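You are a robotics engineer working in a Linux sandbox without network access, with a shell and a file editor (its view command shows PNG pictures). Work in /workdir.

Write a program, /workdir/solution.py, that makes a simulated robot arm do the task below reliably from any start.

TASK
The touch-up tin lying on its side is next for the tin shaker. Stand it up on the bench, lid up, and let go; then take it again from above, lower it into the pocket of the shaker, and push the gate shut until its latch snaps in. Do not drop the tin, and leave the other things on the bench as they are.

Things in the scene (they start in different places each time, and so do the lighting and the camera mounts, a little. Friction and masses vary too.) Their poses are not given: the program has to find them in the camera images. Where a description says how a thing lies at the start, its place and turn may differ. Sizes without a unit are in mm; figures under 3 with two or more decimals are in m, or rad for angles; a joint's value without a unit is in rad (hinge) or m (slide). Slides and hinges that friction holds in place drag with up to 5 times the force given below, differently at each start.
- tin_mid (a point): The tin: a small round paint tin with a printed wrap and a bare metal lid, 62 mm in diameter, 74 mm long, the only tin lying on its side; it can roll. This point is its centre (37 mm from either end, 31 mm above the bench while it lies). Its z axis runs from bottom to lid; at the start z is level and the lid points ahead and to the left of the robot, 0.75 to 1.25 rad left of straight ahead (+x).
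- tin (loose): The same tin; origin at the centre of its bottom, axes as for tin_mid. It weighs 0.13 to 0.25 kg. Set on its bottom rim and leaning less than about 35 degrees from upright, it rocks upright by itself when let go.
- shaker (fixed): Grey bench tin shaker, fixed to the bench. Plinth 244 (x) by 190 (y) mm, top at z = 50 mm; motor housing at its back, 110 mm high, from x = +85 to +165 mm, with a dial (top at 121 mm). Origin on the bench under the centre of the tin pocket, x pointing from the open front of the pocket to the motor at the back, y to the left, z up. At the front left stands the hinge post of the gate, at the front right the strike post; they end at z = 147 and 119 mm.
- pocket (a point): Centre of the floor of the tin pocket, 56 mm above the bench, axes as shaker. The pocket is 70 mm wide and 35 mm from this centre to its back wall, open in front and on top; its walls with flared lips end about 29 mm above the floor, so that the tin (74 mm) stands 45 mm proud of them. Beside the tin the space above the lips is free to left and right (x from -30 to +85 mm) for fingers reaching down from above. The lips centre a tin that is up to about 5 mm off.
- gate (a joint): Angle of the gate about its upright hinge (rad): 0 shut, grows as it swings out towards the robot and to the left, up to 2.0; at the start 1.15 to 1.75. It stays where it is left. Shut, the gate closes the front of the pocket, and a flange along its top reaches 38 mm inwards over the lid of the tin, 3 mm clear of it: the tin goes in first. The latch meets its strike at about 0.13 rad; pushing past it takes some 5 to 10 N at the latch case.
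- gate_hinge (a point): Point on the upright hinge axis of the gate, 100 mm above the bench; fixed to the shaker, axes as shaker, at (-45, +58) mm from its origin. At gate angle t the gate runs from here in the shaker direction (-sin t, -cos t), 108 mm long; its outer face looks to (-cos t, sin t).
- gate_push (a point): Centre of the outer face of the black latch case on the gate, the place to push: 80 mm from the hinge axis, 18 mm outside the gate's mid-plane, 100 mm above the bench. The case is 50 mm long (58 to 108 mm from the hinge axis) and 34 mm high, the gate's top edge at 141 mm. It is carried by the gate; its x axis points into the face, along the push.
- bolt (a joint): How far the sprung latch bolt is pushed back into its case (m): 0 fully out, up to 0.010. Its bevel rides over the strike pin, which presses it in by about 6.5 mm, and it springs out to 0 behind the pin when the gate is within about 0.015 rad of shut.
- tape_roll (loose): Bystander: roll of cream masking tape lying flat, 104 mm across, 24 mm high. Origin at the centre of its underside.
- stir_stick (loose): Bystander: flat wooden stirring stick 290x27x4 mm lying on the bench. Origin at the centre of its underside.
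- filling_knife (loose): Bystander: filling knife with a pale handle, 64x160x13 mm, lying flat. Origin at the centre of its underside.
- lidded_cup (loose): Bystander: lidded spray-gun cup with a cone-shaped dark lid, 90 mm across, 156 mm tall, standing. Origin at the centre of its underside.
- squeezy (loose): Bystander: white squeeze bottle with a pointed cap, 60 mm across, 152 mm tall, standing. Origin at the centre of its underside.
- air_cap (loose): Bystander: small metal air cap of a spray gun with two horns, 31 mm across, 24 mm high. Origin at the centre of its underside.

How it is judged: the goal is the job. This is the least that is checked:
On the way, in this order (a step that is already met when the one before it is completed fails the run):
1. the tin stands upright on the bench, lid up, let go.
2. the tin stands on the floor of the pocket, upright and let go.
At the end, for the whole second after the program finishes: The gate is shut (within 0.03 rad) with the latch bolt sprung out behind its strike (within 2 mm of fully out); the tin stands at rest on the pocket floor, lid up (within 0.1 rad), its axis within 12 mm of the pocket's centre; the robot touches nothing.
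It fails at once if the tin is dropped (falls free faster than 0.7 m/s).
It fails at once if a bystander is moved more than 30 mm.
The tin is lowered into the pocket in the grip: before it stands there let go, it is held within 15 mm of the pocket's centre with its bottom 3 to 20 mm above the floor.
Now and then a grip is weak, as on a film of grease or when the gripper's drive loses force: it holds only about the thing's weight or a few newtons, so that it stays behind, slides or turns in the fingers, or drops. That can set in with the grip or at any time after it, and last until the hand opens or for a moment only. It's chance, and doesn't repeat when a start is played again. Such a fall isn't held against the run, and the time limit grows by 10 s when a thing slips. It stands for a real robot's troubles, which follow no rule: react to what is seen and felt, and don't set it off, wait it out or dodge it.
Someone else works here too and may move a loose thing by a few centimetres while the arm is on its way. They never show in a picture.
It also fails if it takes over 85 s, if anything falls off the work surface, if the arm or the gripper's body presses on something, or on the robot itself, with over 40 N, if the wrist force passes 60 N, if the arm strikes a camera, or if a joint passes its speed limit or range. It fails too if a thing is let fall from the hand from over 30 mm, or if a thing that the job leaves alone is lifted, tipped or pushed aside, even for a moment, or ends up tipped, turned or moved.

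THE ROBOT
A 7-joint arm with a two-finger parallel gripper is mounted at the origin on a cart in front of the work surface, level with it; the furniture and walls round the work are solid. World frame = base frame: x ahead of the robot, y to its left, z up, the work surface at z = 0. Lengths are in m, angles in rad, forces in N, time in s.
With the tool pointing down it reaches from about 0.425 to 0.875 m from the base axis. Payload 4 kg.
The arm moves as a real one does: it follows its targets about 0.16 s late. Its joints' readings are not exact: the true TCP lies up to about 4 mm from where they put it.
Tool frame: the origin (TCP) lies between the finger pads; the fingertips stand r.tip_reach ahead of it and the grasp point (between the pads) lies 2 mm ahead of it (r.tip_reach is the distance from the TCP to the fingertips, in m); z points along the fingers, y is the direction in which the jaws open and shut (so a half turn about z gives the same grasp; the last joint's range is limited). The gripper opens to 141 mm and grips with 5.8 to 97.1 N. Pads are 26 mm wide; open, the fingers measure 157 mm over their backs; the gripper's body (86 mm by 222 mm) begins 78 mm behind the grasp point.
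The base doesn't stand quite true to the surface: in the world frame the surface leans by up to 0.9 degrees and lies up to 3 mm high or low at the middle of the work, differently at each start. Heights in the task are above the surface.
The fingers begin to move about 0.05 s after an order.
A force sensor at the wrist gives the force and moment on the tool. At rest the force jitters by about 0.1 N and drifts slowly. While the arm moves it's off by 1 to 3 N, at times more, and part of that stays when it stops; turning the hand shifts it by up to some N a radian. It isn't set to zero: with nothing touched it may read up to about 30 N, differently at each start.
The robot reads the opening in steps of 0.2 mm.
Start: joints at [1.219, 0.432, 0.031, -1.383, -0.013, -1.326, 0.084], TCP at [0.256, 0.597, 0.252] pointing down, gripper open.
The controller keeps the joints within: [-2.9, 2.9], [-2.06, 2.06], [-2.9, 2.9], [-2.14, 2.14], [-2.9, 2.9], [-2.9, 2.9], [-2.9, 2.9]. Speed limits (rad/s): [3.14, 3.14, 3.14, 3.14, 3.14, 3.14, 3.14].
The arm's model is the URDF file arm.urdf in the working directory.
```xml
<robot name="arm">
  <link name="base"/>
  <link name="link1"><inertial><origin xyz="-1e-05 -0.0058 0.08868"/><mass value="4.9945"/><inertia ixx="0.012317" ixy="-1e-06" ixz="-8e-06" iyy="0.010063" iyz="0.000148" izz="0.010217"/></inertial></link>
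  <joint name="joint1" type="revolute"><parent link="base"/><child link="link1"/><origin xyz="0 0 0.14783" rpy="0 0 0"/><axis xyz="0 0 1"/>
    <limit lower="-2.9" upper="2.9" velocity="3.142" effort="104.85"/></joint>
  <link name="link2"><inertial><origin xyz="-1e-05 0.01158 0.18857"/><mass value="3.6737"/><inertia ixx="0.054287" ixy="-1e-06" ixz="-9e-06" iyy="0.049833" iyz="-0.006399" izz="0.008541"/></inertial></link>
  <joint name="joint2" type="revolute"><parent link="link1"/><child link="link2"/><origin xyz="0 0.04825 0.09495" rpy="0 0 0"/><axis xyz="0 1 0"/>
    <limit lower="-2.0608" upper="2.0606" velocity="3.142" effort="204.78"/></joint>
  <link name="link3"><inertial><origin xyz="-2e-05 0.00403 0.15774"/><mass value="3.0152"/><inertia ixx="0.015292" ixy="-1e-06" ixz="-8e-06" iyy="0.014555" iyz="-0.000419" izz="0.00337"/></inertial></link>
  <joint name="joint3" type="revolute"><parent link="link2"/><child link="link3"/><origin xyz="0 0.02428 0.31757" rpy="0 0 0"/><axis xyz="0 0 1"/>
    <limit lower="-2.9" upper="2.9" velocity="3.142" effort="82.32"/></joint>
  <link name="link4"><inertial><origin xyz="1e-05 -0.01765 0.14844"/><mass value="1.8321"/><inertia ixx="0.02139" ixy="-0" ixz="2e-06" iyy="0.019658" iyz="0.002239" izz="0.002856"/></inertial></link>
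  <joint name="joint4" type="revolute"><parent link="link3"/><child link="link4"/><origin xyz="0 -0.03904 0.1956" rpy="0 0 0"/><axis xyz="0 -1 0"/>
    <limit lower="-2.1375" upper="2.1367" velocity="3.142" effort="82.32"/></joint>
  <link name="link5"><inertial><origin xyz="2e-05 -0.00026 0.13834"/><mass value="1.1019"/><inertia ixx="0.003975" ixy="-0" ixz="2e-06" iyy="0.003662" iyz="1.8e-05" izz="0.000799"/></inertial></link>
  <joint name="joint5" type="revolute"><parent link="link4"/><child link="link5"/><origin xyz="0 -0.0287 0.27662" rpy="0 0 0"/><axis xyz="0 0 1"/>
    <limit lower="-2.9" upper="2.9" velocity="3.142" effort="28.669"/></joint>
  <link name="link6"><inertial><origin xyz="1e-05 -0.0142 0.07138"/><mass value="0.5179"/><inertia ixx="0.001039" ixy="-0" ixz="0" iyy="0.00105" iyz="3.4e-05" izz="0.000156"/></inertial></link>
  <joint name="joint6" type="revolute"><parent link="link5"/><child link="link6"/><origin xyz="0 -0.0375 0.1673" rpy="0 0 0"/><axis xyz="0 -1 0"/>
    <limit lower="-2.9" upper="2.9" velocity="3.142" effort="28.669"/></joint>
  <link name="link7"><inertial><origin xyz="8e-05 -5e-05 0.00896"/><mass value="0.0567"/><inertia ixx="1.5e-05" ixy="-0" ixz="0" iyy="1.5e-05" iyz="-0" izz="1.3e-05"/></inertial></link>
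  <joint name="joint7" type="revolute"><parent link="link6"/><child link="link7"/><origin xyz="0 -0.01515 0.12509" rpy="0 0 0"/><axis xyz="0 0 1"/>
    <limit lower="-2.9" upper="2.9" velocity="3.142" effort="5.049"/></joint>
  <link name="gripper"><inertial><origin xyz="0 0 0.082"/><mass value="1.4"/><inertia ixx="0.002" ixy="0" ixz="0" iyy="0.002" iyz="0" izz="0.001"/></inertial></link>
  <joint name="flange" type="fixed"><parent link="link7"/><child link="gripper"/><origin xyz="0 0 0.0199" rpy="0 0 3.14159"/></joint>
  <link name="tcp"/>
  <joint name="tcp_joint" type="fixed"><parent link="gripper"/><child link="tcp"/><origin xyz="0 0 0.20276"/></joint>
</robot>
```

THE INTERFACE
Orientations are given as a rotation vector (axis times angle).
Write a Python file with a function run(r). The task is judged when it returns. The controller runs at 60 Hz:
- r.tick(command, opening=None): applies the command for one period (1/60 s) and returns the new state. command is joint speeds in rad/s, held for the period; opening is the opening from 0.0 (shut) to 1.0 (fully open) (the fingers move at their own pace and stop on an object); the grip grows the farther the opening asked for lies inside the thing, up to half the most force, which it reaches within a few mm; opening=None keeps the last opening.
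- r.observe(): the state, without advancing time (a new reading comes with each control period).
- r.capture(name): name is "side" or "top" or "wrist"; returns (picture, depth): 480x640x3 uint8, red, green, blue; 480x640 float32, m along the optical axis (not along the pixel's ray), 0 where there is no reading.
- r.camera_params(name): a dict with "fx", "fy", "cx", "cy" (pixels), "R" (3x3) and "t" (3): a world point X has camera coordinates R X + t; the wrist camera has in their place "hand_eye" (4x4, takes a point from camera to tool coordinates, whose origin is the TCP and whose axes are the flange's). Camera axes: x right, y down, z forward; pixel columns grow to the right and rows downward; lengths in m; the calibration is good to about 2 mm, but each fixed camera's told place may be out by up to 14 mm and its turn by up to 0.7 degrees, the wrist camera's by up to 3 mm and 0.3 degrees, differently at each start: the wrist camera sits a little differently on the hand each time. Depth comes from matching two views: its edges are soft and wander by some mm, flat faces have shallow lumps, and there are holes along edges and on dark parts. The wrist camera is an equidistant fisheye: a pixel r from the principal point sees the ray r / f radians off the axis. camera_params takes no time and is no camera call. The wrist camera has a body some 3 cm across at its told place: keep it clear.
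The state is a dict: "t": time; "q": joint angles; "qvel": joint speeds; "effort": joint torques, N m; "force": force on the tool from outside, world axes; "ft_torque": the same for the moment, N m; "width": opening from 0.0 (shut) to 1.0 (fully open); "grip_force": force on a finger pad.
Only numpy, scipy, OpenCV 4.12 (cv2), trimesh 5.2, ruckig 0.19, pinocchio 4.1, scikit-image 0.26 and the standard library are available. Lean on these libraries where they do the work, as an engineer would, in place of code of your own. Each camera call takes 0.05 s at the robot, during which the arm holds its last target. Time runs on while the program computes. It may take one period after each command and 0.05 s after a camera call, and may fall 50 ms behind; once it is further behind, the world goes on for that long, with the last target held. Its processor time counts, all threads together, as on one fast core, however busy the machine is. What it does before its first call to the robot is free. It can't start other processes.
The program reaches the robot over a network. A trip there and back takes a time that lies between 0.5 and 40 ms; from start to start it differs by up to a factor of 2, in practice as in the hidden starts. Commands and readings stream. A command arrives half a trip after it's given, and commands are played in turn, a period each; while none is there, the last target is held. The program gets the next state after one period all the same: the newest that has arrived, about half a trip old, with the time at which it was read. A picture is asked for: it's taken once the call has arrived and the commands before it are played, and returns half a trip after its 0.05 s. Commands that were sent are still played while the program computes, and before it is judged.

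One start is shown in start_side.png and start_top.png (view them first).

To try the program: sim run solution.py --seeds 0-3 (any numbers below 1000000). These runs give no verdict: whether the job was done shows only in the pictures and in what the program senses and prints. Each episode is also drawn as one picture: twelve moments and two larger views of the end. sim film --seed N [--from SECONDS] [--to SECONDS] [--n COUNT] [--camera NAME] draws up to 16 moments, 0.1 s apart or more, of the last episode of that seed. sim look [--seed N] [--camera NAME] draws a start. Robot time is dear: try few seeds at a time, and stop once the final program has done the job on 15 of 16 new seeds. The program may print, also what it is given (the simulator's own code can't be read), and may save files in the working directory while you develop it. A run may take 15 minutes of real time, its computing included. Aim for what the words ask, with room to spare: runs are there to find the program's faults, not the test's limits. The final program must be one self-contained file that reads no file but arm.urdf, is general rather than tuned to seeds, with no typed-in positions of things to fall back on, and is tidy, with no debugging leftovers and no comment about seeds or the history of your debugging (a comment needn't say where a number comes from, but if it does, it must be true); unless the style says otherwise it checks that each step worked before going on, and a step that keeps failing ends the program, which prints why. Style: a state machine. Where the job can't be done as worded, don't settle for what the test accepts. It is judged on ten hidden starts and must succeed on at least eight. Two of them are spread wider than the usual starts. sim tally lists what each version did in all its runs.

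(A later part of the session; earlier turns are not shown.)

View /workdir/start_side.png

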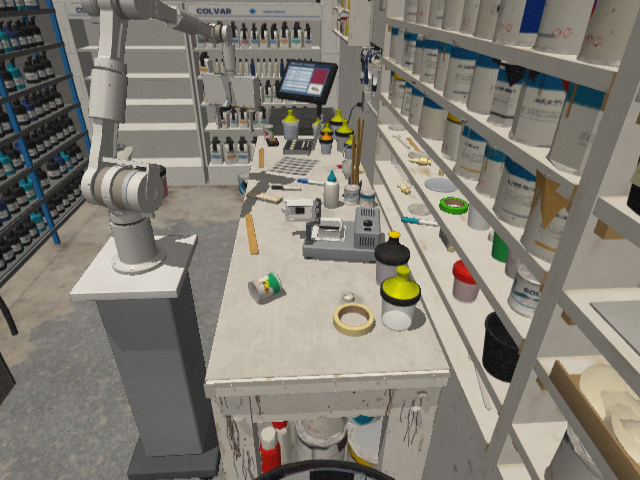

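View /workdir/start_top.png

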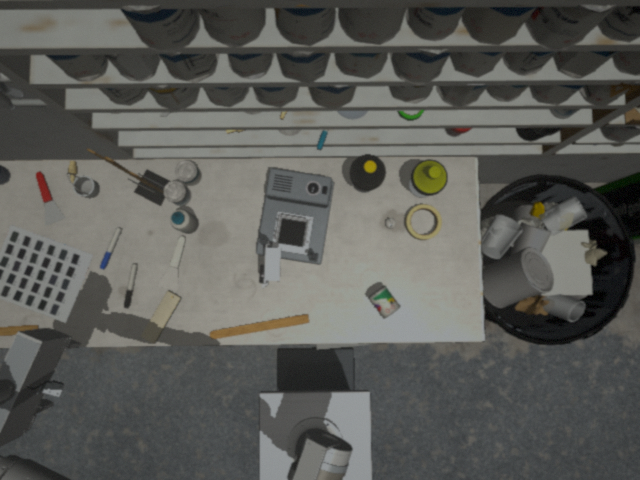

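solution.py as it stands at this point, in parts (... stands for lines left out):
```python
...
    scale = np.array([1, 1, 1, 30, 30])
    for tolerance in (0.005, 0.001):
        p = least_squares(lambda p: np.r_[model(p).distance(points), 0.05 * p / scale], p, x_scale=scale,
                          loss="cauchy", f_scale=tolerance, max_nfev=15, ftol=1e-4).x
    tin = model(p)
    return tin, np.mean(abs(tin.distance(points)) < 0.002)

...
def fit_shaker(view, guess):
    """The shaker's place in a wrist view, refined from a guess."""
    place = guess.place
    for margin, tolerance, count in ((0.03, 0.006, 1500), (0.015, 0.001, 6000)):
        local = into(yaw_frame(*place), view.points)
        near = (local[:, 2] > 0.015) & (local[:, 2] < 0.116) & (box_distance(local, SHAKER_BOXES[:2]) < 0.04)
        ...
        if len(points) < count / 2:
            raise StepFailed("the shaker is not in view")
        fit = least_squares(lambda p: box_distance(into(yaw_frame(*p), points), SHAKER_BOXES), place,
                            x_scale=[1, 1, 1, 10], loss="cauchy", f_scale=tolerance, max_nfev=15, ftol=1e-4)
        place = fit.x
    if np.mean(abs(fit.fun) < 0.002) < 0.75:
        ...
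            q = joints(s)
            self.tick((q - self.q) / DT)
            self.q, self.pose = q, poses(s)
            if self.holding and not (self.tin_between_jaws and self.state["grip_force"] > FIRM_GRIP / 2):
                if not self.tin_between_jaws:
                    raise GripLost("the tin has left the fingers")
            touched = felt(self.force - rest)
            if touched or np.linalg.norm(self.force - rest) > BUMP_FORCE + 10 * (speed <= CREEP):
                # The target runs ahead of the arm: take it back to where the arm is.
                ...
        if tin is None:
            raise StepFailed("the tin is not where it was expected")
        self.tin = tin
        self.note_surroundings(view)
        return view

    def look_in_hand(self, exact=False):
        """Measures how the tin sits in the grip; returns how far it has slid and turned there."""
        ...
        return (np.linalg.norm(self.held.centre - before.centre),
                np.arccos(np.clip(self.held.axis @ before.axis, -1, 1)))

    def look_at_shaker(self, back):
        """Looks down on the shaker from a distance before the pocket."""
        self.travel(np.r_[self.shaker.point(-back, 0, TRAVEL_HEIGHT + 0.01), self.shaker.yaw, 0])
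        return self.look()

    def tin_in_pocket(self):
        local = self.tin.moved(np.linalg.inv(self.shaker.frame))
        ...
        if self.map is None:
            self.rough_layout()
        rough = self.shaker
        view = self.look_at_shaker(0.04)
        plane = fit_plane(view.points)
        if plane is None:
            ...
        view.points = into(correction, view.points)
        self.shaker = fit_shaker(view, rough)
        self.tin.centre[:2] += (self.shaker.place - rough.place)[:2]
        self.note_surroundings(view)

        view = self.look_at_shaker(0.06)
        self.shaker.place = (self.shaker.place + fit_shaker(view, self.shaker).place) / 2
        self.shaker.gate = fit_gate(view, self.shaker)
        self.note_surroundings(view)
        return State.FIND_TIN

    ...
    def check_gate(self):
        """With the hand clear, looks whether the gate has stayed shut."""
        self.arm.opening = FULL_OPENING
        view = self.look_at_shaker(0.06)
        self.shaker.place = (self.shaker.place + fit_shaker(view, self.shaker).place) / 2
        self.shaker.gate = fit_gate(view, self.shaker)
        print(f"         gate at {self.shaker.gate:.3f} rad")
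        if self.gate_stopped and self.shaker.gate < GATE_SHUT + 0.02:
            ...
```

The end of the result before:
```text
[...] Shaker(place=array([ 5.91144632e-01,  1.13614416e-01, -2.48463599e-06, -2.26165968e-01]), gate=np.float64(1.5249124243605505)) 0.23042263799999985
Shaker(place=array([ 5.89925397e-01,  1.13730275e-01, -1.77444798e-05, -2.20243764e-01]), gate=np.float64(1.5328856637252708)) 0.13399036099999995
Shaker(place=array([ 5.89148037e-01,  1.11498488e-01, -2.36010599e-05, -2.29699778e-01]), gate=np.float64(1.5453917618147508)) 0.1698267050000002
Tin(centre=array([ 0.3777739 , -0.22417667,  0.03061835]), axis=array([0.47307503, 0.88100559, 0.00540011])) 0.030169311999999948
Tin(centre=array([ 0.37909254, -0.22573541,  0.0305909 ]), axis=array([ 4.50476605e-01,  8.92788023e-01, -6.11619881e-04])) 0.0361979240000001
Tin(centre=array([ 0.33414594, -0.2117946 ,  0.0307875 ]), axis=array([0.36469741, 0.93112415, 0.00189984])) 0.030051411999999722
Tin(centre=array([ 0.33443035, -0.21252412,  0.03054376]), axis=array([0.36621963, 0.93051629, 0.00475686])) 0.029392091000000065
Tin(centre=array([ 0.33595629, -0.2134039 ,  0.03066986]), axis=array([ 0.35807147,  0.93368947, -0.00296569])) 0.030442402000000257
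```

```bash
cd /workdir; cat > dev/t2.py <<'E'
import sys,glob,pickle,time,numpy as np
sys.path.insert(0,'.');import solution as S
from solution import *
np.set_printoptions(precision=4,suppress=True,linewidth=200)
def fit(view,place,tols,cnt,loss):
    t=time.process_time()
    for margin,tol in tols:
        local = into(yaw_frame(*place), view.points)
        near = (local[:, 2] > 0.015) & (local[:, 2] < 0.116) & (box_distance(local, SHAKER_BOXES[:2]) < 0.04)
        near[near] = (box_distance(local[near], SHAKER_BOXES) < margin)&(box_distance(local[near], FITTING_BOXES) >0.006)
        points = thinned(view.points[near], cnt)
        f = least_squares(lambda p: box_distance(into(yaw_frame(*p), points), SHAKER_BOXES), place,x_scale=[1, 1, 1, 10], loss=loss, f_scale=tol, max_nfev=40, ftol=1e-6)
        place=f.x
    return place,f.nfev,round(time.process_time()-t,2)
for f,g in zip(sorted(glob.glob('dev/e_*.pkl')),([.63,.077,0,-.2],[.582,.127,0,-.18])):
    caps,log=pickle.load(open(f,'rb'))
    class R:
        i=0
        def capture(s,n):return caps[s.i][1]
        def camera_params(s,n):return next(c[2] for c in caps if c[0]==n)
        def observe(s):return caps[0][3]
    r=R();j=S.Job(r,S.pin.buildModelFromUrdf('arm.urdf'))
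    for i in (2,3,4,7):
        c=caps[i];r.i=i;v=j.camera.view(j.arm.frame(c[3]['q']),c[3]['width']*.141);v.points=S.levelled(v.points,S.fit_plane(v.points))
        print(fit(v,np.array(g),((.03,.006),(.015,.001)),5000,'cauchy'),fit(v,np.array(g),((.03,.006),(.012,.003)),5000,'soft_l1'))
E
OMP_NUM_THREADS=1 python dev/t2.py
```

```text
(array([ 0.6172,  0.076 ,  0.0003, -0.2769]), 13, 0.6) (array([ 0.6178,  0.0754,  0.0003, -0.2379]), 15, 0.37)
(array([ 0.6195,  0.0746,  0.0004, -0.236 ]), 7, 0.39) (array([ 0.619 ,  0.0745,  0.0004, -0.2574]), 18, 0.73)
(array([ 0.6186,  0.0742,  0.0003, -0.2486]), 9, 0.37) (array([ 0.6188,  0.0743,  0.0003, -0.2485]), 6, 0.3)
(array([ 0.6209,  0.0746,  0.0003, -0.254 ]), 8, 0.54) (array([ 0.621 ,  0.0744,  0.0003, -0.2542]), 7, 0.39)
(array([ 0.5895,  0.1137, -0.0001, -0.25  ]), 9, 0.53) (array([ 0.5893,  0.1135, -0.0001, -0.2452]), 7, 0.58)
(array([ 0.5912,  0.1135, -0.    , -0.2265]), 8, 0.49) (array([ 0.5909,  0.1135, -0.    , -0.2305]), 10, 0.54)
(array([ 0.5899,  0.1138, -0.    , -0.2205]), 6, 0.37) (array([ 0.5901,  0.1136, -0.    , -0.2208]), 10, 0.43)
(array([ 0.5892,  0.1115, -0.    , -0.2292]), 5, 0.39) (array([ 0.5892,  0.1113, -0.    , -0.2292]), 4, 0.35)
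```

```bash
cd /workdir; python - <<'E'
s=open('solution.py').read()
def rep(a,b,n=1):
    global s
    assert s.count(a)==n,(a,s.count(a));s=s.replace(a,b)
rep("((0.03, 0.006, 1500), (0.015, 0.001, 6000))","((0.03, 0.006, 1500), (0.012, 0.0015, 4000))")
rep('''f_scale=tolerance, max_nfev=15, ftol=1e-4)
        place''','''f_scale=tolerance, max_nfev=25, ftol=1e-6)
        place''')
rep('''    def look_at_shaker(self, back):
        """Looks down on the shaker from a distance before the pocket."""
        self.travel(np.r_[self.shaker.point(-back, 0, TRAVEL_HEIGHT + 0.01), self.shaker.yaw, 0])
        return self.look()
''','''    def view_of_shaker(self):
        """From before the pocket, where the gate and the front of the motor housing show."""
        self.travel(np.r_[self.shaker.point(-0.085, 0, TRAVEL_HEIGHT + 0.01), self.shaker.yaw, 0])
        return self.look()

    def look_at_shaker(self):
        view = self.view_of_shaker()
        self.shaker = fit_shaker(view, self.shaker)
        self.shaker.gate = fit_gate(view, self.shaker)
        self.note_surroundings(view)
''')
rep("self.look_at_shaker(0.04)","self.view_of_shaker()")
rep('''        self.note_surroundings(view)

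        view = self.look_at_shaker(0.06)
        self.shaker.place = (self.shaker.place + fit_shaker(view, self.shaker).place) / 2
        self.shaker.gate = fit_gate(view, self.shaker)
        self.note_surroundings(view)
''','''        self.note_surroundings(view)
        self.look_at_shaker()
''')
rep('''        view = self.look_at_shaker(0.06)
        self.shaker.place = (self.shaker.place + fit_shaker(view, self.shaker).place) / 2
        self.shaker.gate = fit_gate(view, self.shaker)
''','''        self.look_at_shaker()
''')
rep('''            if self.holding and not (self.tin_between_jaws and self.state["grip_force"] > FIRM_GRIP / 2):
                if not self.tin_between_jaws:
                    raise GripLost("the tin has left the fingers")
''','''            if self.holding and not self.tin_between_jaws:
                raise GripLost("the tin has left the fingers")
''')
open('solution.py','w').write(s)
E
sim run dev/rec.py --seeds 0
```

```text
seed 0: ran (67.56 s, 2.62 s of it while the program computed)
  peaks (forces smoothed over 0.04 s; joint_speed as a share of its limit): {'wrist_N': 30.8, 'joint_speed': 0.53}
  printed:
      0.0 s  SURVEY
              shaker [ 0.6304  0.0771  0.     -0.25  ] [ 0.618   0.0749  0.0003 -0.2518] 0.0
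              shaker [ 0.618   0.0749  0.0003 -0.2518] [ 0.6182  0.0752  0.0001 -0.2528] 0.0
      4.0 s  FIND_TIN
              [3] tin [ 0.4611 -0.2519  0.031 ] [0.6405 0.7679 0.0066] tool [ 0.0003 -0.005   0.1715] [ 0.4248 -0.9053 -0.0072] w 141.1 g 0
      6.0 s  GRASP
              [4] tin [ 0.4637 -0.2548  0.0341] [ 0.6437  0.7653 -0.0062] tool [-0.0028  0.0043  0.0826] [ 0.7949  0.0069 -0.6068] w 141.1 g 0
              [5] tin [ 0.4642 -0.2546  0.0344] [ 0.6427  0.7661 -0.0091] tool [ 0.0014  0.0001 -0.0017] [ 0.7944 -0.0052 -0.6074] w 141.1 g 0
              [6] tin [ 0.4639 -0.2557  0.0536] [ 0.6405  0.7679 -0.007 ] tool [-0.001   0.0015 -0.0001] [ 0.7925 -0.0032 -0.6098] w 61.8 g 49
     11.7 s  STAND
              [7] tin [ 0.4607 -0.2589  0.062 ] [0.0033 0.0066 1.    ] tool [-0.0014  0.0015 -0.0002] [ 0.7945 -0.0013 -0.6072] w 61.8 g 49
     17.2 s  RELEASE
     19.5 s  FIND_TIN
              [8] tin [ 0.4582 -0.2593  0.0349] [ 0.0025 -0.0024  1.    ] tool [-0.0018  0.0028  0.1653] [ 0.0038  0.     -1.    ] w 141.1 g 0
     22.1 s  GRASP
              [9] tin [ 0.4581 -0.2592  0.0354] [ 0.0012 -0.001   1.    ] tool [-0.0007  0.0006  0.1058] [ 0.0017  0.0014 -1.    ] w 141.1 g 0
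              [10] tin [ 0.4588 -0.2593  0.0358] [-0.0082 -0.0009  1.    ] tool [0.0005 0.0009 0.0205] [-0.0078  0.0023 -1.    ] w 141.1 g 0
              [11] tin [ 0.4586 -0.2593  0.0549] [-0.0064 -0.01    0.9999] tool [0.0006 0.0012 0.0202] [-0.0041  0.01   -0.9999] w 61.6 g 49
     26.4 s  CARRY
              [12] tin [ 0.5802 -0.0692  0.1401] [-0.0059 -0.0078  1.    ] tool [0.0006 0.0013 0.0203] [-0.0081  0.0087 -0.9999] w 61.6 g 49
     29.6 s  INSERT
              [13] tin [0.6176 0.0769 0.1398] [-0.     -0.0062  1.    ] tool [0.0006 0.0014 0.0204] [-0.0035  0.0055 -1.    ] w 61.6 g 49
              [14] tin [0.6173 0.0754 0.0917] [-0.0093 -0.0042  0.9999] tool [0.0008 0.0015 0.0202] [-0.0134  0.0069 -0.9999] w 61.6 g 49
     33.4 s  RELEASE
     35.0 s  FIND_TIN
              [15] tin [0.6166 0.0754 0.0912] [-0.0025  0.0002  1.    ] tool [-0.0007  0.0004  0.1078] [-0.0042  0.0001 -1.    ] w 140.4 g 0
     35.5 s  PUSH_GATE
             PUSH_GATE failed: the hand bumped into something
     53.5 s  CHECK_GATE
              shaker [ 0.6182  0.0752  0.0001 -0.2528] [ 0.6183  0.0753  0.0001 -0.2471] 1.616994185651038
             gate at 0.007 rad
     55.3 s  PUSH_GATE
             PUSH_GATE failed: the hand bumped into something
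     64.1 s  CHECK_GATE
              shaker [ 0.6183  0.0753  0.0001 -0.2471] [ 0.6184  0.075   0.     -0.2466] 0.006905008010408385
             gate at 0.003 rad
     65.9 s  Done: the tin is in the shaker and the gate is latched.
    /workdir/dev/r_222208757.pkl
seed 0 drawn, picture: /workdir/pics/film_5_0.png
1 run
```

View /workdir/pics/film_5_0.png

```bash
cd /workdir; cat > dev/pl.py <<'E'
import sys,pickle,numpy as np
sys.path.insert(0,'.');import solution as S
np.set_printoptions(precision=1,suppress=True,linewidth=200)
caps,log,h=pickle.load(open(sys.argv[1],'rb'));a,b=float(sys.argv[2]),float(sys.argv[3]);n=int(sys.argv[4])
m=S.pin.buildModelFromUrdf('arm.urdf');d=m.createData();sh=S.Shaker(caps[-1]['shaker'][0]);f0=None
for st,o,p in log[::n]:
    if a<st['t']<b:
        if f0 is None:f0=st['force']
        S.pin.framesForwardKinematics(m,d,st['q']);x=S.into(caps[-1]['bench'],d.oMf[m.getFrameId('tcp')].translation)
        print(round(st['t'],2),S.into(sh.frame,p[:3])*1e3,round(sh.yaw-p[3],3),S.into(sh.frame,x)*1e3,(st['force']-f0)@sh.frame[:3,:3],round(st['width']*141,1),round(st['grip_force']))
E
f=dev/r_222208757.pkl; python dev/pl.py $f 15 17.6 6; echo; python dev/pl.py $f 30.5 33.6 6; echo; python dev/pl.py $f 35.5 53.5 9; echo;  python dev/pl.py $f 60 64 6; sim tally
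```

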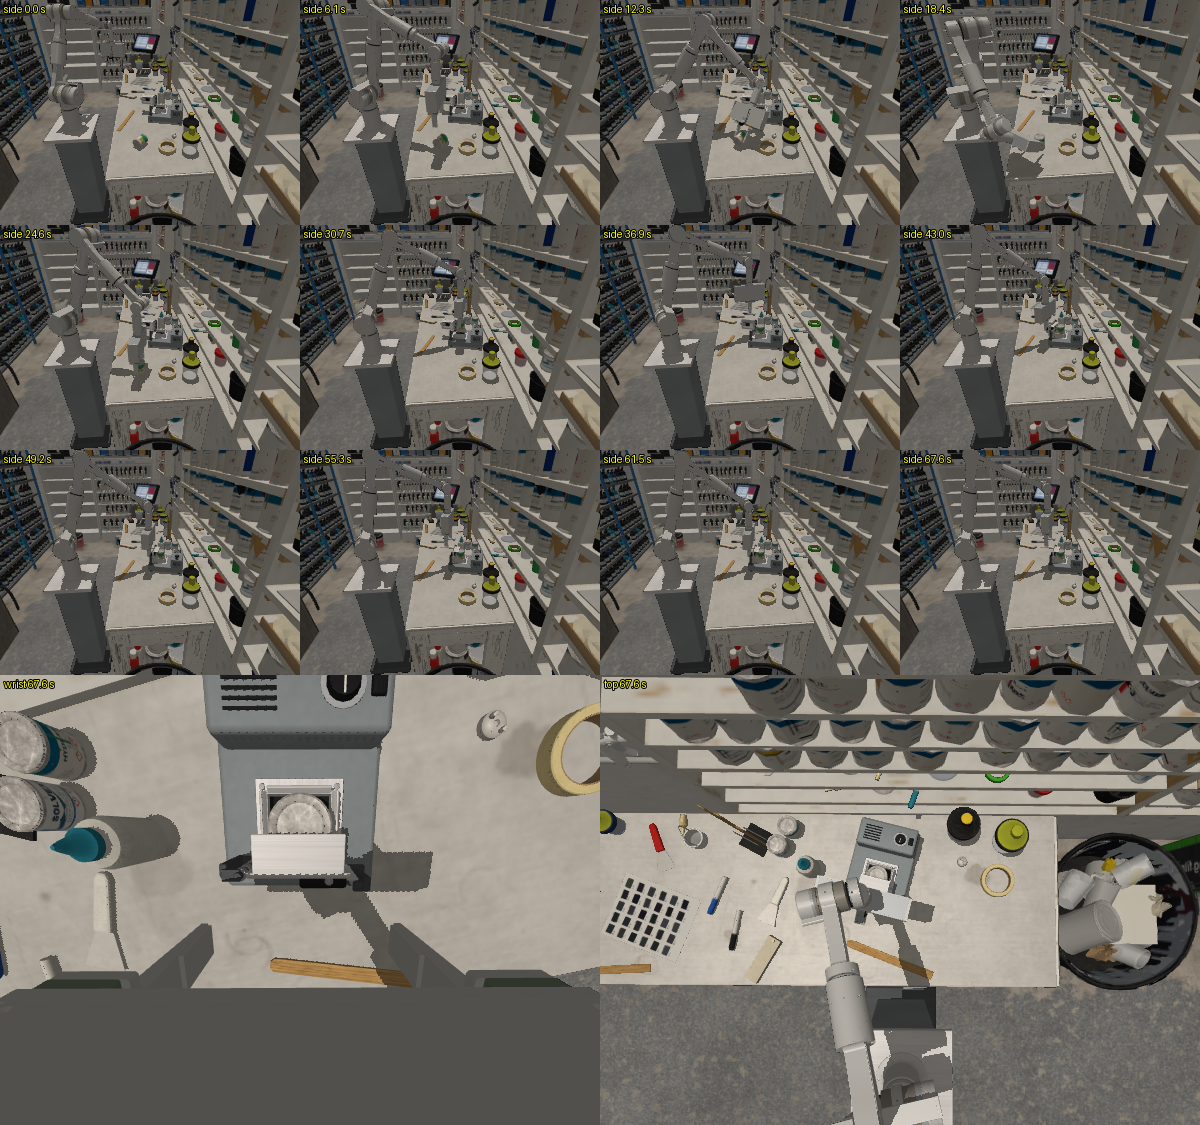

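```text
15.17 [ -71.1 -360.1   62.8] -1.119 [ -70.5 -356.8   62.8] [0. 0. 0.] 61.8 49
15.27 [ -71.2 -360.2   61.4] -1.119 [ -70.5 -357.1   62.8] [-0.1 -1.7 -0.1] 61.8 49
15.37 [ -71.5 -360.5   55.8] -1.119 [ -70.2 -356.7   62.3] [ 0.2 -1.4  0.3] 61.8 49
15.47 [ -71.8 -360.8   49.2] -1.119 [ -70.5 -357.4   59.1] [-0.  -1.3  0.3] 61.8 49
15.57 [ -72.  -361.    46.1] -1.119 [ -71.7 -358.1   53.6] [ 0.6 -1.4 -0.1] 61.8 49
15.67 [ -72.  -361.    45.9] -1.119 [ -72.2 -359.    48.7] [ 1.  -0.8 -1. ] 61.8 49
15.77 [ -72.  -361.    45.9] -1.119 [ -72.1 -359.5   46.8] [ 0.6 -0.8 -0.2] 61.8 49
15.87 [ -72.  -361.    45.9] -1.119 [ -72.  -359.8   46.3] [ 0.2 -0.7 -0.1] 61.8 49
15.97 [ -72.  -361.    45.5] -1.119 [ -71.9 -359.9   46.1] [ 0.2 -0.6 -0.1] 61.8 49
16.07 [ -72.  -361.    44.5] -1.119 [ -71.8 -359.9   45.9] [ 0.4 -0.8  0. ] 61.8 49
16.17 [ -72.  -361.    43.5] -1.119 [ -71.9 -359.9   45.1] [ 0.1 -0.9 -0. ] 61.8 49
16.27 [ -72.  -361.    42.5] -1.119 [ -71.9 -359.9   44.1] [ 0.2 -1.1  0.2] 61.8 49
16.37 [ -72.  -361.    41.5] -1.119 [ -71.9 -359.9   43.1] [-0.  -1.4  0.2] 61.8 49
16.47 [ -72.  -361.    40.5] -1.119 [ -71.9 -359.9   42.1] [-0.1 -1.1  0.1] 61.8 49
16.57 [ -72.  -361.    39.5] -1.119 [ -71.9 -359.9   41.1] [ 0.2 -0.8  0. ] 61.8 49
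16.67 [ -72.  -361.    38.5] -1.119 [ -71.9 -359.9   40.1] [ 0.  -0.7  0.1] 61.8 49
16.77 [ -72.  -361.    37.5] -1.119 [ -71.9 -359.9   39.1] [-0.1 -1.  -0.1] 61.8 49
16.87 [ -72.  -361.    36.5] -1.119 [ -71.9 -359.9   38.1] [ 0.4 -1.  -0.1] 61.8 49
16.97 [ -72.  -361.    35.5] -1.119 [ -71.9 -359.9   37.1] [ 0.2 -1.5 -0.1] 61.8 49
17.07 [ -72.  -361.    34.5] -1.119 [ -71.8 -359.9   36.2] [ 0.  -1.5  2.3] 61.8 49
17.17 [ -72.  -361.    33.5] -1.119 [ -71.5 -359.8   36. ] [-1.7 -1.4  8.9] 61.8 49
17.27 [ -72.  -361.    36.6] -1.119 [ -71.4 -359.9   36. ] [-1.3 -0.2  9.9] 61.8 49
17.37 [ -72.  -361.    36.6] -1.119 [ -71.3 -359.9   35.4] [-0.5 -0.6  2. ] 67.4 0
17.47 [ -72.  -361.    36.6] -1.119 [ -71.4 -359.8   35.2] [ 0.2 -1.8  1.6] 80.6 0
17.57 [ -72.  -361.    36.6] -1.119 [ -71.8 -360.    35.1] [-0.  -1.5  1.1] 92.3 0

30.57 [ -0.6   1.3 148.6] 0.006 [  0.    2.1 149.6] [0. 0. 0.] 61.6 49
30.67 [ -0.6   1.3 148.6] 0.006 [ -0.4   2.2 148.8] [-0.1  0.5  0.3] 61.6 49
30.77 [ -0.6   1.3 148.6] 0.006 [ -0.7   2.3 148.5] [-0.2  0.7  0.4] 61.6 49
30.87 [ -0.6   1.3 148.6] 0.006 [ -1.    1.9 148.2] [-0.1  0.6  0.6] 61.6 49
30.97 [ -0.6   1.3 148.6] 0.006 [ -1.2   1.4 148.1] [-0.1  0.4  0.4] 61.6 49
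31.07 [ -0.6   1.3 148.6] 0.006 [ -1.3   1.3 148. ] [-0.   0.4  0.5] 61.6 49
31.17 [ -0.6   1.3 147.7] 0.006 [ -1.3   1.4 148. ] [0.  0.4 0.5] 61.6 49
31.27 [ -0.6   1.3 143.6] 0.006 [ -1.2   1.3 147.6] [0.2 0.7 0.5] 61.6 49
31.37 [ -0.6   1.3 138.6] 0.006 [ -1.1   1.4 145. ] [-0.3  0.3  0.5] 61.6 49
31.47 [ -0.6   1.3 133.6] 0.006 [ -1.3   1.3 140.6] [-0.8  0.7  0.7] 61.6 49
31.57 [ -0.6   1.3 128.6] 0.006 [ -1.4   1.3 135.7] [-0.2  0.5  0.5] 61.6 49
31.67 [ -0.6   1.3 123.6] 0.006 [ -1.4   1.3 130.8] [0.3 0.8 0.3] 61.6 49
31.77 [ -0.6   1.3 120. ] 0.006 [ -1.4   1.3 125.8] [-0.2  1.3  0. ] 61.6 49
31.87 [ -0.6   1.3 119.6] 0.006 [ -1.5   1.3 121.6] [-0.1  0.8 -0.4] 61.6 49
31.97 [ -0.6   1.3 119.6] 0.006 [ -1.5   1.3 119.7] [ 0.   0.5 -0.1] 61.6 49
32.07 [ -0.6   1.3 119.6] 0.006 [ -1.3   1.3 119.2] [0.2 0.8 0.2] 61.6 49
32.17 [ -0.6   1.3 119.3] 0.006 [ -1.3   1.3 119.1] [0.1 0.7 0.3] 61.6 49
32.27 [ -0.6   1.3 118.3] 0.006 [ -1.3   1.3 119. ] [0.1 0.5 0.4] 61.6 49
32.37 [ -0.6   1.3 117.3] 0.006 [ -1.3   1.3 118.3] [-0.2  0.7  0.5] 61.6 49
32.47 [ -0.6   1.3 116.3] 0.006 [ -1.4   1.3 117.3] [-0.2  0.7  0.4] 61.6 49
32.57 [ -0.6   1.3 115.3] 0.006 [ -1.3   1.3 116.3] [-0.   0.5  0.2] 61.6 49
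32.67 [ -0.6   1.3 114.3] 0.006 [ -1.4   1.3 115.3] [0.2 0.1 0.1] 61.6 49
32.77 [ -0.6   1.3 113.3] 0.006 [ -1.4   1.3 114.3] [0.1 0.5 0.6] 61.6 49
32.87 [ -0.6   1.3 112.3] 0.006 [ -1.4   1.3 113.3] [-0.2  0.3  0.4] 61.6 49
32.97 [ -0.6   1.3 111.3] 0.006 [ -1.4   1.3 112.3] [-0.3  0.2  0.4] 61.6 49
33.07 [ -0.6   1.3 110.3] 0.006 [ -1.6   1.3 112. ] [-0.9  1.1  5.3] 61.6 49
33.17 [ -0.6   1.3 109.8] 0.006 [ -1.6   1.4 111.9] [-1.8  1.1 10.2] 61.6 49
33.27 [ -0.6   1.3 112.4] 0.006 [ -1.6   1.3 111.9] [-1.9  0.9 10.4] 61.6 49
33.37 [ -0.6   1.3 112.4] 0.006 [ -1.6   1.4 111.9] [-2.   0.9 10.5] 61.6 49

35.67 [  0.1  -0.2 199.9] 0.006 [ -0.7   0.  199.1] [0. 0. 0.] 141.1 0
35.82 [ -1.4   1.2 199.9] 0.024 [ -0.7  -0.1 199.3] [-0.1 -0.1 -0.2] 129.0 0
35.97 [ -7.8   7.3 199.9] 0.103 [ -1.5   1.2 200.1] [ 0.2 -0.1  0.4] 107.9 0
36.12 [-20.1  18.9 199.9] 0.253 [ -5.3   3.6 201.6] [ 0.9 -2.   0.4] 86.7 0
36.27 [-36.5  34.4 199.9] 0.455 [-17.2  15.7 201.6] [-0.9 -1.  -0.3] 65.2 0
36.42 [-53.5  50.5 199.9] 0.665 [-32.8  31.  201.7] [-1.3 -0.3 -0.4] 44.0 0
36.57 [-70.6  66.7 199.9] 0.875 [-50.1  48.1 201.7] [-0.2 -0.6  0.3] 22.5 0
36.72 [-87.7  82.8 199.9] 1.085 [-68.5  67.  201.7] [-0.5 -2.2 -0.5] 3.0 0
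36.87 [-103.7   98.   199.9] 1.282 [-85.6  83.1 201.8] [-1.4 -2.8  0.3] 0.4 0
37.02 [-115.2  108.8  199.9] 1.423 [-101.5   98.2  201.8] [ 0.3 -1.6  0.2] 0.4 0
37.17 [-120.9  114.2  199.9] 1.493 [-113.3  109.2  201.8] [-1.9 -2.5 -0.3] 0.4 0
37.32 [-121.9  115.2  199.9] 1.506 [-119.8  114.7  201.8] [-1.8 -2.6 -0. ] 0.4 0
37.47 [-121.9  115.2  199.9] 1.506 [-121.6  115.7  201.1] [-1.5 -2.5 -0.1] 0.4 0
37.62 [-121.9  115.2  199.4] 1.506 [-122.1  115.2  200.2] [-1.3 -2.8 -0.1] 0.4 0
37.77 [-121.9  115.2  190.1] 1.506 [-122.2  115.1  199.1] [-1.6 -3.1  0.6] 0.4 0
37.92 [-121.9  115.2  172.5] 1.506 [-122.2  114.5  191.7] [-1.6 -3.   1.5] 0.4 0
38.07 [-121.9  115.2  154.5] 1.506 [-123.1  114.9  174.2] [-1.9 -1.8  0.4] 0.4 0
38.22 [-121.9  115.2  136.5] 1.506 [-123.1  115.2  155.4] [-1.5 -3.   0.8] 0.4 0
38.37 [-121.9  115.2  118.6] 1.506 [-122.8  115.1  137. ] [-1.7 -3.2  0.9] 0.4 0
38.52 [-121.9  115.2  105.7] 1.506 [-122.7  114.9  119.2] [-1.8 -2.6  0.3] 0.4 0
38.67 [-121.9  115.2  104. ] 1.506 [-122.9  114.8  107.1] [-2.  -2.  -1.2] 0.4 0
38.82 [-121.8  111.7  104. ] 1.506 [-122.6  114.8  104.1] [-1.6 -2.  -0.1] 0.4 0
38.97 [-121.4  102.8  104. ] 1.506 [-121.9  111.6  102. ] [-1.5 -1.3  0.3] 0.4 0
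39.12 [-121.2   97.2  104. ] 1.506 [-122.   103.   101.3] [-2.1 -2.  -0.3] 0.4 0
39.27 [-121.3   97.   104. ] 1.506 [-122.1   96.4  102.4] [-1.9 -2.6 -0.4] 0.4 0
39.42 [-122.5   94.5  104. ] 1.506 [-122.    96.   103.1] [-1.5 -2.5  0.3] 0.4 0
39.57 [-124.5   89.9  104. ] 1.505 [-123.2   95.5  103.3] [-2.4 -0.9 -0.3] 0.4 0
39.72 [-126.2   85.1  104. ] 1.506 [-124.7   91.2  103.6] [-0.3 -1.5 -0. ] 0.4 0
39.87 [-127.6   80.3  104. ] 1.463 [-126.5   85.7  103.7] [-0.7 -1.5  0.1] 0.4 0
40.02 [-128.8   75.4  104. ] 1.404 [-127.9   80.5  103.6] [-0.9 -0.9 -0.1] 0.4 0
40.17 [-129.7   70.4  104. ] 1.345 [-129.2   75.6  103.6] [-0.8 -0.6  0.2] 0.4 1
40.32 [-130.2   65.4  104. ] 1.286 [-130.1   70.6  103.6] [-0.9 -0.5 -0.3] 0.4 1
40.47 [-130.5   60.3  104. ] 1.227 [-130.7   65.7  103.6] [-0.3 -0.3 -0.1] 0.4 1
40.62 [-130.5   55.3  104. ] 1.168 [-131.1   60.6  103.6] [-0.5 -0.4 -0.2] 0.4 0
40.77 [-130.2   50.2  104. ] 1.109 [-131.1   55.6  103.6] [-0.7 -0.6 -0.2] 0.4 0
40.92 [-129.6   45.2  104. ] 1.05 [-130.9   50.6  103.6] [-0.5 -0.6  0.1] 0.4 0
41.07 [-128.7   40.2  104. ] 0.991 [-130.3   45.5  103.7] [-0.7 -0.8  0.2] 0.4 0
41.22 [-127.5   35.3  104. ] 0.932 [-129.5   40.5  103.7] [-0.5 -0.7  0.3] 0.4 0
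41.37 [-126.    30.5  104. ] 0.873 [-128.4   35.7  103.7] [-0.4 -0.2 -0.4] 0.4 0
41.52 [-124.2   25.8  104. ] 0.814 [-126.9   30.8  103.7] [-0.8 -0.3 -0.2] 0.4 0
41.67 [-122.2   21.1  104. ] 0.755 [-125.2   26.1  103.6] [-0.5 -0.4  0. ] 0.4 0
41.82 [-119.9   16.6  104. ] 0.696 [-123.2   21.5  103.7] [-0.8 -0.5 -0.2] 0.4 0
41.97 [-117.3   12.3  104. ] 0.638 [-121.    17.   103.6] [-0.4 -0.6  0. ] 0.4 0
42.12 [-114.5    8.1  104. ] 0.579 [-118.4   12.6  103.6] [-0.4 -0.1  0.3] 0.4 0
42.27 [-111.4    4.1  104. ] 0.52 [-115.7    8.4  103.6] [-0.3 -0.1  0.9] 0.4 0
42.42 [-108.1    0.2  104. ] 0.461 [-113.     4.2  103.6] [-0.6  0.3 -0.1] 0.4 0
42.57 [-104.6   -3.4  104. ] 0.402 [-110.3    0.   103.6] [-1.2 -0.3  0.2] 0.4 0
42.72 [-100.9   -6.8  104. ] 0.343 [-107.6   -4.   103.8] [-0.5  0.3 -0.4] 0.4 0
42.87 [-96.9 -10.  104. ] 0.284 [-104.7   -7.9  104.5] [-0.4  1.  -0.9] 0.4 0
43.02 [-93.5 -12.5 104. ] 0.235 [-100.9  -11.2  104.6] [-0.8  0.7 -0.2] 0.4 0
43.17 [-92.9 -12.9 104. ] 0.226 [-97.8 -13.6 104.6] [-0.3  1.  -0. ] 0.4 0
43.32 [-92.9 -12.9 104. ] 0.226 [-95.7 -14.4 104.3] [-1.1 -0.7  1.1] 0.4 1
43.47 [-92.9 -12.9 104. ] 0.226 [-94.9 -14.  103.7] [-1.3 -0.5  0.4] 0.4 1
43.62 [-92.6 -13.1 104. ] 0.221 [-94.6 -13.7 103.4] [-1.4 -0.6  0.5] 0.4 1
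43.77 [-92.2 -13.4 104. ] 0.216 [-94.1 -13.7 103.4] [-1.7 -0.8  0.6] 0.4 1
43.92 [-91.8 -13.6 104. ] 0.211 [-93.5 -13.8 103.3] [-1.3 -0.9 -0. ] 0.4 1
44.07 [-91.4 -13.9 104. ] 0.205 [-92.9 -13.9 103.4] [-1.2 -1.2 -0.2] 0.4 1
44.22 [-91.  -14.1 104. ] 0.2 [-92.4 -14.  103.4] [-1.1 -0.8 -0.5] 0.4 1
44.37 [-90.6 -14.4 104. ] 0.195 [-91.9 -14.2 103.4] [-1.8 -0.9 -0.6] 0.4 1
44.52 [-90.3 -14.6 104. ] 0.189 [-91.4 -14.4 103.5] [-1.2 -0.6 -0.4] 0.4 1
44.67 [-89.9 -14.9 104. ] 0.184 [-91.  -14.6 103.5] [-1.4 -0.9 -0.1] 0.4 1
44.82 [-89.5 -15.1 104. ] 0.179 [-90.5 -14.9 103.5] [-1.5 -0.8 -0.2] 0.4 1
44.97 [-89.1 -15.3 104. ] 0.173 [-90.  -15.1 103.5] [-1.2 -0.9 -0.5] 0.4 1
45.12 [-88.7 -15.6 104. ] 0.168 [-89.6 -15.3 103.5] [-1.3 -1.1 -0.2] 0.4 1
45.27 [-88.3 -15.8 104. ] 0.162 [-89.1 -15.5 103.5] [-1.4 -0.9 -0.1] 0.4 1
45.42 [-87.9 -16.  104. ] 0.157 [-88.9 -15.6 103.5] [-1.3 -0.8 -0.2] 0.4 1
45.57 [-87.5 -16.3 104. ] 0.152 [-88.5 -15.8 103.5] [-1.2 -0.7 -0.2] 0.4 1
45.72 [-87.1 -16.5 104. ] 0.146 [-88.2 -16.1 103.5] [-1.1  0.2 -0.2] 0.4 0
45.87 [-86.7 -16.7 104. ] 0.141 [-87.8 -16.3 103.5] [-1.   0.2 -0.3] 0.4 0
46.02 [-86.3 -17.  104. ] 0.136 [-87.4 -16.5 103.5] [-0.8  0.6 -0.3] 0.4 0
46.17 [-85.9 -17.2 104. ] 0.13 [-87.  -16.7 103.5] [-0.9  0.7 -0.1] 0.4 0
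46.32 [-85.5 -17.4 104. ] 0.125 [-86.6 -17.  103.5] [-0.9  0.6 -0.3] 0.4 0
46.47 [-85.1 -17.6 104. ] 0.12 [-86.2 -17.3 103.6] [-0.6  1.  -0.4] 0.4 0
46.62 [-84.7 -17.8 104. ] 0.114 [-85.8 -17.6 103.5] [-0.7  0.6  0.2] 0.4 0
46.77 [-84.3 -18.  104. ] 0.109 [-85.7 -17.8 103.5] [-2.   1.   1.4] 0.4 1
46.92 [-83.9 -18.3 104. ] 0.104 [-85.7 -17.8 103.5] [-3.2  1.5  2.8] 0.4 2
47.07 [-83.5 -18.5 104. ] 0.098 [-85.4 -18.  103.5] [-4.   1.4  3.3] 0.4 2
47.22 [-83.  -18.7 104. ] 0.093 [-84.7 -18.3 103.5] [-4.1  2.   3.4] 0.4 2
47.37 [-82.6 -18.9 104. ] 0.087 [-84.2 -18.6 103.5] [-4.3  1.7  4.2] 0.4 2
47.52 [-82.2 -19.1 104. ] 0.082 [-83.7 -18.8 103.5] [-4.6  1.5  4.1] 0.4 2
47.67 [-81.8 -19.3 104. ] 0.077 [-83.2 -19.  103.5] [-4.9  1.5  4.5] 0.4 2
47.82 [-81.4 -19.5 104. ] 0.071 [-82.7 -19.2 103.5] [-5.   1.5  4.8] 0.4 3
47.97 [-81.  -19.7 104. ] 0.066 [-82.5 -19.3 103.5] [-5.   1.9  5.1] 0.4 3
48.12 [-80.6 -19.9 104. ] 0.061 [-82.1 -19.6 103.5] [-5.5  1.7  5. ] 0.4 3
48.27 [-80.1 -20.  104. ] 0.055 [-81.8 -19.7 103.5] [-5.8  1.6  5.5] 0.4 3
48.42 [-79.7 -20.2 104. ] 0.05 [-81.  -20.  103.5] [-2.9  2.   2.9] 0.4 2
48.57 [-79.3 -20.4 104. ] 0.045 [-80.2 -20.6 103.3] [-2.   1.5  1. ] 0.4 1
48.72 [-78.9 -20.6 104. ] 0.039 [-79.8 -20.8 103.3] [-1.7  1.2  0.9] 0.4 1
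48.87 [-78.5 -20.8 104. ] 0.034 [-79.4 -21.  103.4] [-1.8  1.1  1. ] 0.4 1
49.02 [-78. -21. 104.] 0.029 [-79.2 -21.1 103.4] [-1.8  1.1  0.8] 0.4 1
49.17 [-77.6 -21.1 104. ] 0.023 [-78.5 -21.4 103.4] [-1.3  0.9 -0.2] 0.4 0
49.32 [-77.2 -21.3 104. ] 0.018 [-77.4 -21.6 103.8] [-0.1  0.6  0.6] 0.4 0
49.47 [-76.8 -21.5 104. ] 0.012 [-77.4 -21.7 103.6] [0.1 0.3 0.2] 0.4 0
49.62 [-76.3 -21.7 104. ] 0.007 [-77.3 -21.7 103.6] [-0.1  0.5  0.1] 0.4 0
49.77 [-75.9 -21.8 104. ] 0.002 [-77.  -21.8 103.5] [-0.1  0.1  0.2] 0.4 0
49.92 [-75.5 -22.  104. ] -0.004 [-76.7 -21.8 103.5] [ 0.   0.4 -0.1] 0.4 0
50.07 [-75.  -22.2 104. ] -0.009 [-76.3 -22.  103.5] [0.2 0.5 0. ] 0.4 0
50.22 [-74.6 -22.3 104. ] -0.014 [-76.3 -22.1 103.4] [-1.1  0.5  0.9] 0.4 0
50.37 [-74.2 -22.5 104. ] -0.02 [-75.8 -22.3 103.5] [-1.5  0.7  1.5] 0.4 1
50.52 [-73.7 -22.6 104. ] -0.025 [-75.8 -22.3 103.4] [-3.1  0.8  2.5] 0.4 2
50.67 [-73.3 -22.8 104. ] -0.03 [-75.8 -22.4 103.4] [-5.4  1.3  4.8] 0.4 3
50.82 [-72.9 -22.9 104. ] -0.036 [-75.8 -22.5 103.4] [-6.6  1.1  6. ] 0.4 3
50.97 [-72.4 -23.1 104. ] -0.041 [-75.8 -22.6 103.4] [-7.8  1.   6.9] 0.4 4
51.12 [-72.  -23.2 104. ] -0.046 [-75.9 -22.7 103.4] [-9.   0.7  8.1] 0.4 4
51.27 [-71.6 -23.4 104. ] -0.052 [-75.9 -22.7 103.4] [-9.9  1.1  9.2] 0.4 5
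51.42 [-71.1 -23.5 104. ] -0.057 [-75.9 -22.8 103.4] [-11.1   1.2  10. ] 0.4 5
51.57 [-70.7 -23.7 104. ] -0.063 [-75.9 -22.9 103.4] [-12.    1.5  11. ] 0.4 6
51.72 [-70.3 -23.8 104. ] -0.068 [-76.  -23.  103.4] [-13.1   1.1  12.2] 0.4 7
51.87 [-69.8 -23.9 104. ] -0.073 [-76.  -23.  103.4] [-14.    1.2  13. ] 0.4 7
52.02 [-69.4 -24.1 104. ] -0.079 [-76.  -23.1 103.4] [-15.2   0.9  14.1] 0.4 8
52.17 [-68.9 -24.2 104. ] -0.084 [-76.  -23.2 103.4] [-16.2   1.   14.8] 0.4 8
52.32 [-68.5 -24.3 104. ] -0.089 [-76.1 -23.3 103.3] [-17.4   0.9  15.7] 0.4 9
52.47 [-68.1 -24.5 104. ] -0.095 [-76.1 -23.3 103.3] [-18.3   0.8  16.9] 0.4 9
52.62 [-67.6 -24.6 104. ] -0.1 [-76.1 -23.4 103.3] [-19.4   1.   17.9] 0.4 10
52.77 [-67.2 -24.7 104. ] -0.105 [-76.1 -23.5 103.3] [-20.4   1.2  18.7] 0.4 10
52.92 [-66.7 -24.8 104. ] -0.111 [-76.2 -23.6 103.3] [-21.4   0.9  20.1] 0.4 11
53.07 [-67.2 -24.7 104. ] -0.106 [-76.2 -23.6 103.3] [-22.3   1.3  21.1] 0.4 11
53.22 [-70.8 -25.1 104. ] -0.106 [-76.2 -23.6 103.3] [-21.9   1.1  20.8] 0.4 11
53.37 [-79.8 -26.  104. ] -0.106 [-76.3 -23.6 103. ] [-12.1   1.5  11.4] 0.4 6

60.06 [-77.  -21.6 104. ] 0.012 [-78.2 -21.5 103.4] [0. 0. 0.] 0.4 0
60.16 [-76.7 -21.7 104. ] 0.009 [-77.9 -21.6 103.5] [0.4 0.1 0.1] 0.4 0
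60.26 [-76.4 -21.8 104. ] 0.005 [-77.6 -21.7 103.4] [-0.2  0.3  0.5] 0.4 0
60.36 [-76.1 -22.  104. ] 0.001 [-77.4 -21.9 103.4] [-0.2  0.2  0.5] 0.4 0
60.46 [-75.8 -22.1 104. ] -0.002 [-77.1 -22.  103.4] [-0.5  0.2  0.4] 0.4 0
60.56 [-75.5 -22.2 104. ] -0.006 [-76.8 -22.1 103.4] [-0.3 -0.1  0. ] 0.4 0
60.66 [-75.3 -22.3 104. ] -0.009 [-76.5 -22.2 103.4] [-0.2 -0.2  0.3] 0.4 0
60.76 [-75.  -22.4 104. ] -0.013 [-76.2 -22.3 103.4] [-0.2 -0.3  0.4] 0.4 0
60.86 [-74.7 -22.5 104. ] -0.016 [-75.9 -22.4 103.4] [ 0.  -0.2  0.3] 0.4 0
60.96 [-74.4 -22.6 104. ] -0.02 [-75.8 -22.5 103.4] [-0.2 -0.2  1. ] 0.4 0
61.06 [-74.1 -22.7 104. ] -0.024 [-75.8 -22.7 103.4] [-0.5 -0.3  0.4] 0.4 0
61.16 [-73.8 -22.8 104. ] -0.027 [-75.9 -23.  103.4] [-0.4 -0.   0.5] 0.4 0
61.26 [-73.5 -22.9 104. ] -0.031 [-75.9 -23.3 103.4] [-0.3  0.1  0.4] 0.4 0
61.36 [-73.2 -23.  104. ] -0.034 [-75.9 -23.5 103.4] [-1.4  0.2  1.5] 0.4 1
61.46 [-72.9 -23.1 104. ] -0.038 [-75.9 -23.5 103.4] [-3.5 -0.1  3.3] 0.4 2
61.56 [-72.7 -23.2 104. ] -0.041 [-75.9 -23.5 103.4] [-5.4 -0.3  4.9] 0.4 3
61.66 [-72.4 -23.3 104. ] -0.045 [-75.8 -23.5 103.3] [-7.6 -0.3  6.8] 0.4 4
61.76 [-72.1 -23.4 104. ] -0.049 [-75.9 -23.6 103.3] [-9.1 -0.5  8.3] 0.4 4
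61.86 [-71.8 -23.5 104. ] -0.052 [-75.9 -23.7 103.3] [-9.9 -0.5  9.4] 0.4 5
61.96 [-71.5 -23.6 104. ] -0.056 [-75.9 -23.7 103.3] [-10.6  -0.2   9.9] 0.4 5
62.06 [-71.2 -23.7 104. ] -0.059 [-76.  -23.8 103.3] [-11.3  -0.5  10.8] 0.4 6
62.16 [-70.9 -23.8 104. ] -0.063 [-75.9 -23.8 103.3] [-12.   -0.4  11.5] 0.4 6
62.26 [-70.6 -23.9 104. ] -0.066 [-76.  -23.9 103.3] [-13.   -0.4  12.2] 0.4 6
62.36 [-70.3 -24.  104. ] -0.07 [-76.  -23.9 103.3] [-13.5  -0.6  13. ] 0.4 7
62.46 [-70.  -24.1 104. ] -0.074 [-76.  -24.  103.3] [-14.3  -0.6  13.8] 0.4 7
62.56 [-69.7 -24.2 104. ] -0.077 [-76.  -24.  103.3] [-15.2  -0.8  14.3] 0.4 7
62.66 [-69.4 -24.2 104. ] -0.081 [-76.1 -24.1 103.3] [-15.8  -0.7  15.1] 0.4 8
62.76 [-69.1 -24.3 104. ] -0.084 [-76.1 -24.1 103.3] [-16.6  -0.8  15.5] 0.4 8
62.86 [-68.9 -24.4 104. ] -0.088 [-76.1 -24.2 103.3] [-17.4  -0.6  16.2] 0.4 9
62.96 [-68.6 -24.5 104. ] -0.091 [-76.1 -24.2 103.3] [-18.1  -0.4  17. ] 0.4 9
63.06 [-68.3 -24.6 104. ] -0.095 [-76.1 -24.3 103.3] [-19.1  -0.5  18. ] 0.4 9
63.16 [-68.  -24.7 104. ] -0.099 [-76.1 -24.3 103.3] [-19.4  -0.5  18.8] 0.4 10
63.26 [-67.7 -24.7 104. ] -0.102 [-76.1 -24.4 103.3] [-20.   -0.6  19.1] 0.4 10
63.36 [-67.4 -24.8 104. ] -0.106 [-76.1 -24.4 103.3] [-20.6  -0.6  19.8] 0.4 10
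63.46 [-68.  -24.7 104. ] -0.098 [-76.2 -24.5 103.3] [-21.4  -0.2  20.7] 0.4 11
63.56 [-68.  -24.7 104. ] -0.098 [-76.2 -24.5 103.2] [-21.3  -0.5  20.4] 0.4 11
63.66 [-68.  -24.7 104. ] -0.098 [-76.1 -24.4 103.3] [-21.   -0.3  20.2] 0.4 11
63.76 [-68.8 -24.7 104. ] -0.098 [-76.1 -24.4 103.3] [-20.9  -0.4  20.1] 0.4 11
63.86 [-73.6 -25.2 104. ] -0.098 [-76.1 -24.4 103.3] [-20.8  -0.6  20. ] 0.4 10
63.96 [-79.8 -25.8 104. ] -0.098 [-76.3 -24.3 102.9] [-11.7  -0.9  11.8] 0.4 6
version 1, dev/grab.py: 2 runs, on seeds 0-1; peak wrist force 1 N, highest fall 0 mm, largest shift of a thing to be left alone 0 mm
version 2, dev/explore.py: 2 runs, on seeds 0-1; peak wrist force 12 N, highest fall 0 mm, largest shift of a thing to be left alone 0 mm
version 3, dev/rec.py: 1 runs, on seeds 0; peak wrist force 31 N, highest fall 0 mm, largest shift of a thing to be left alone 0 mm
The program as it stands hasn't run.
```

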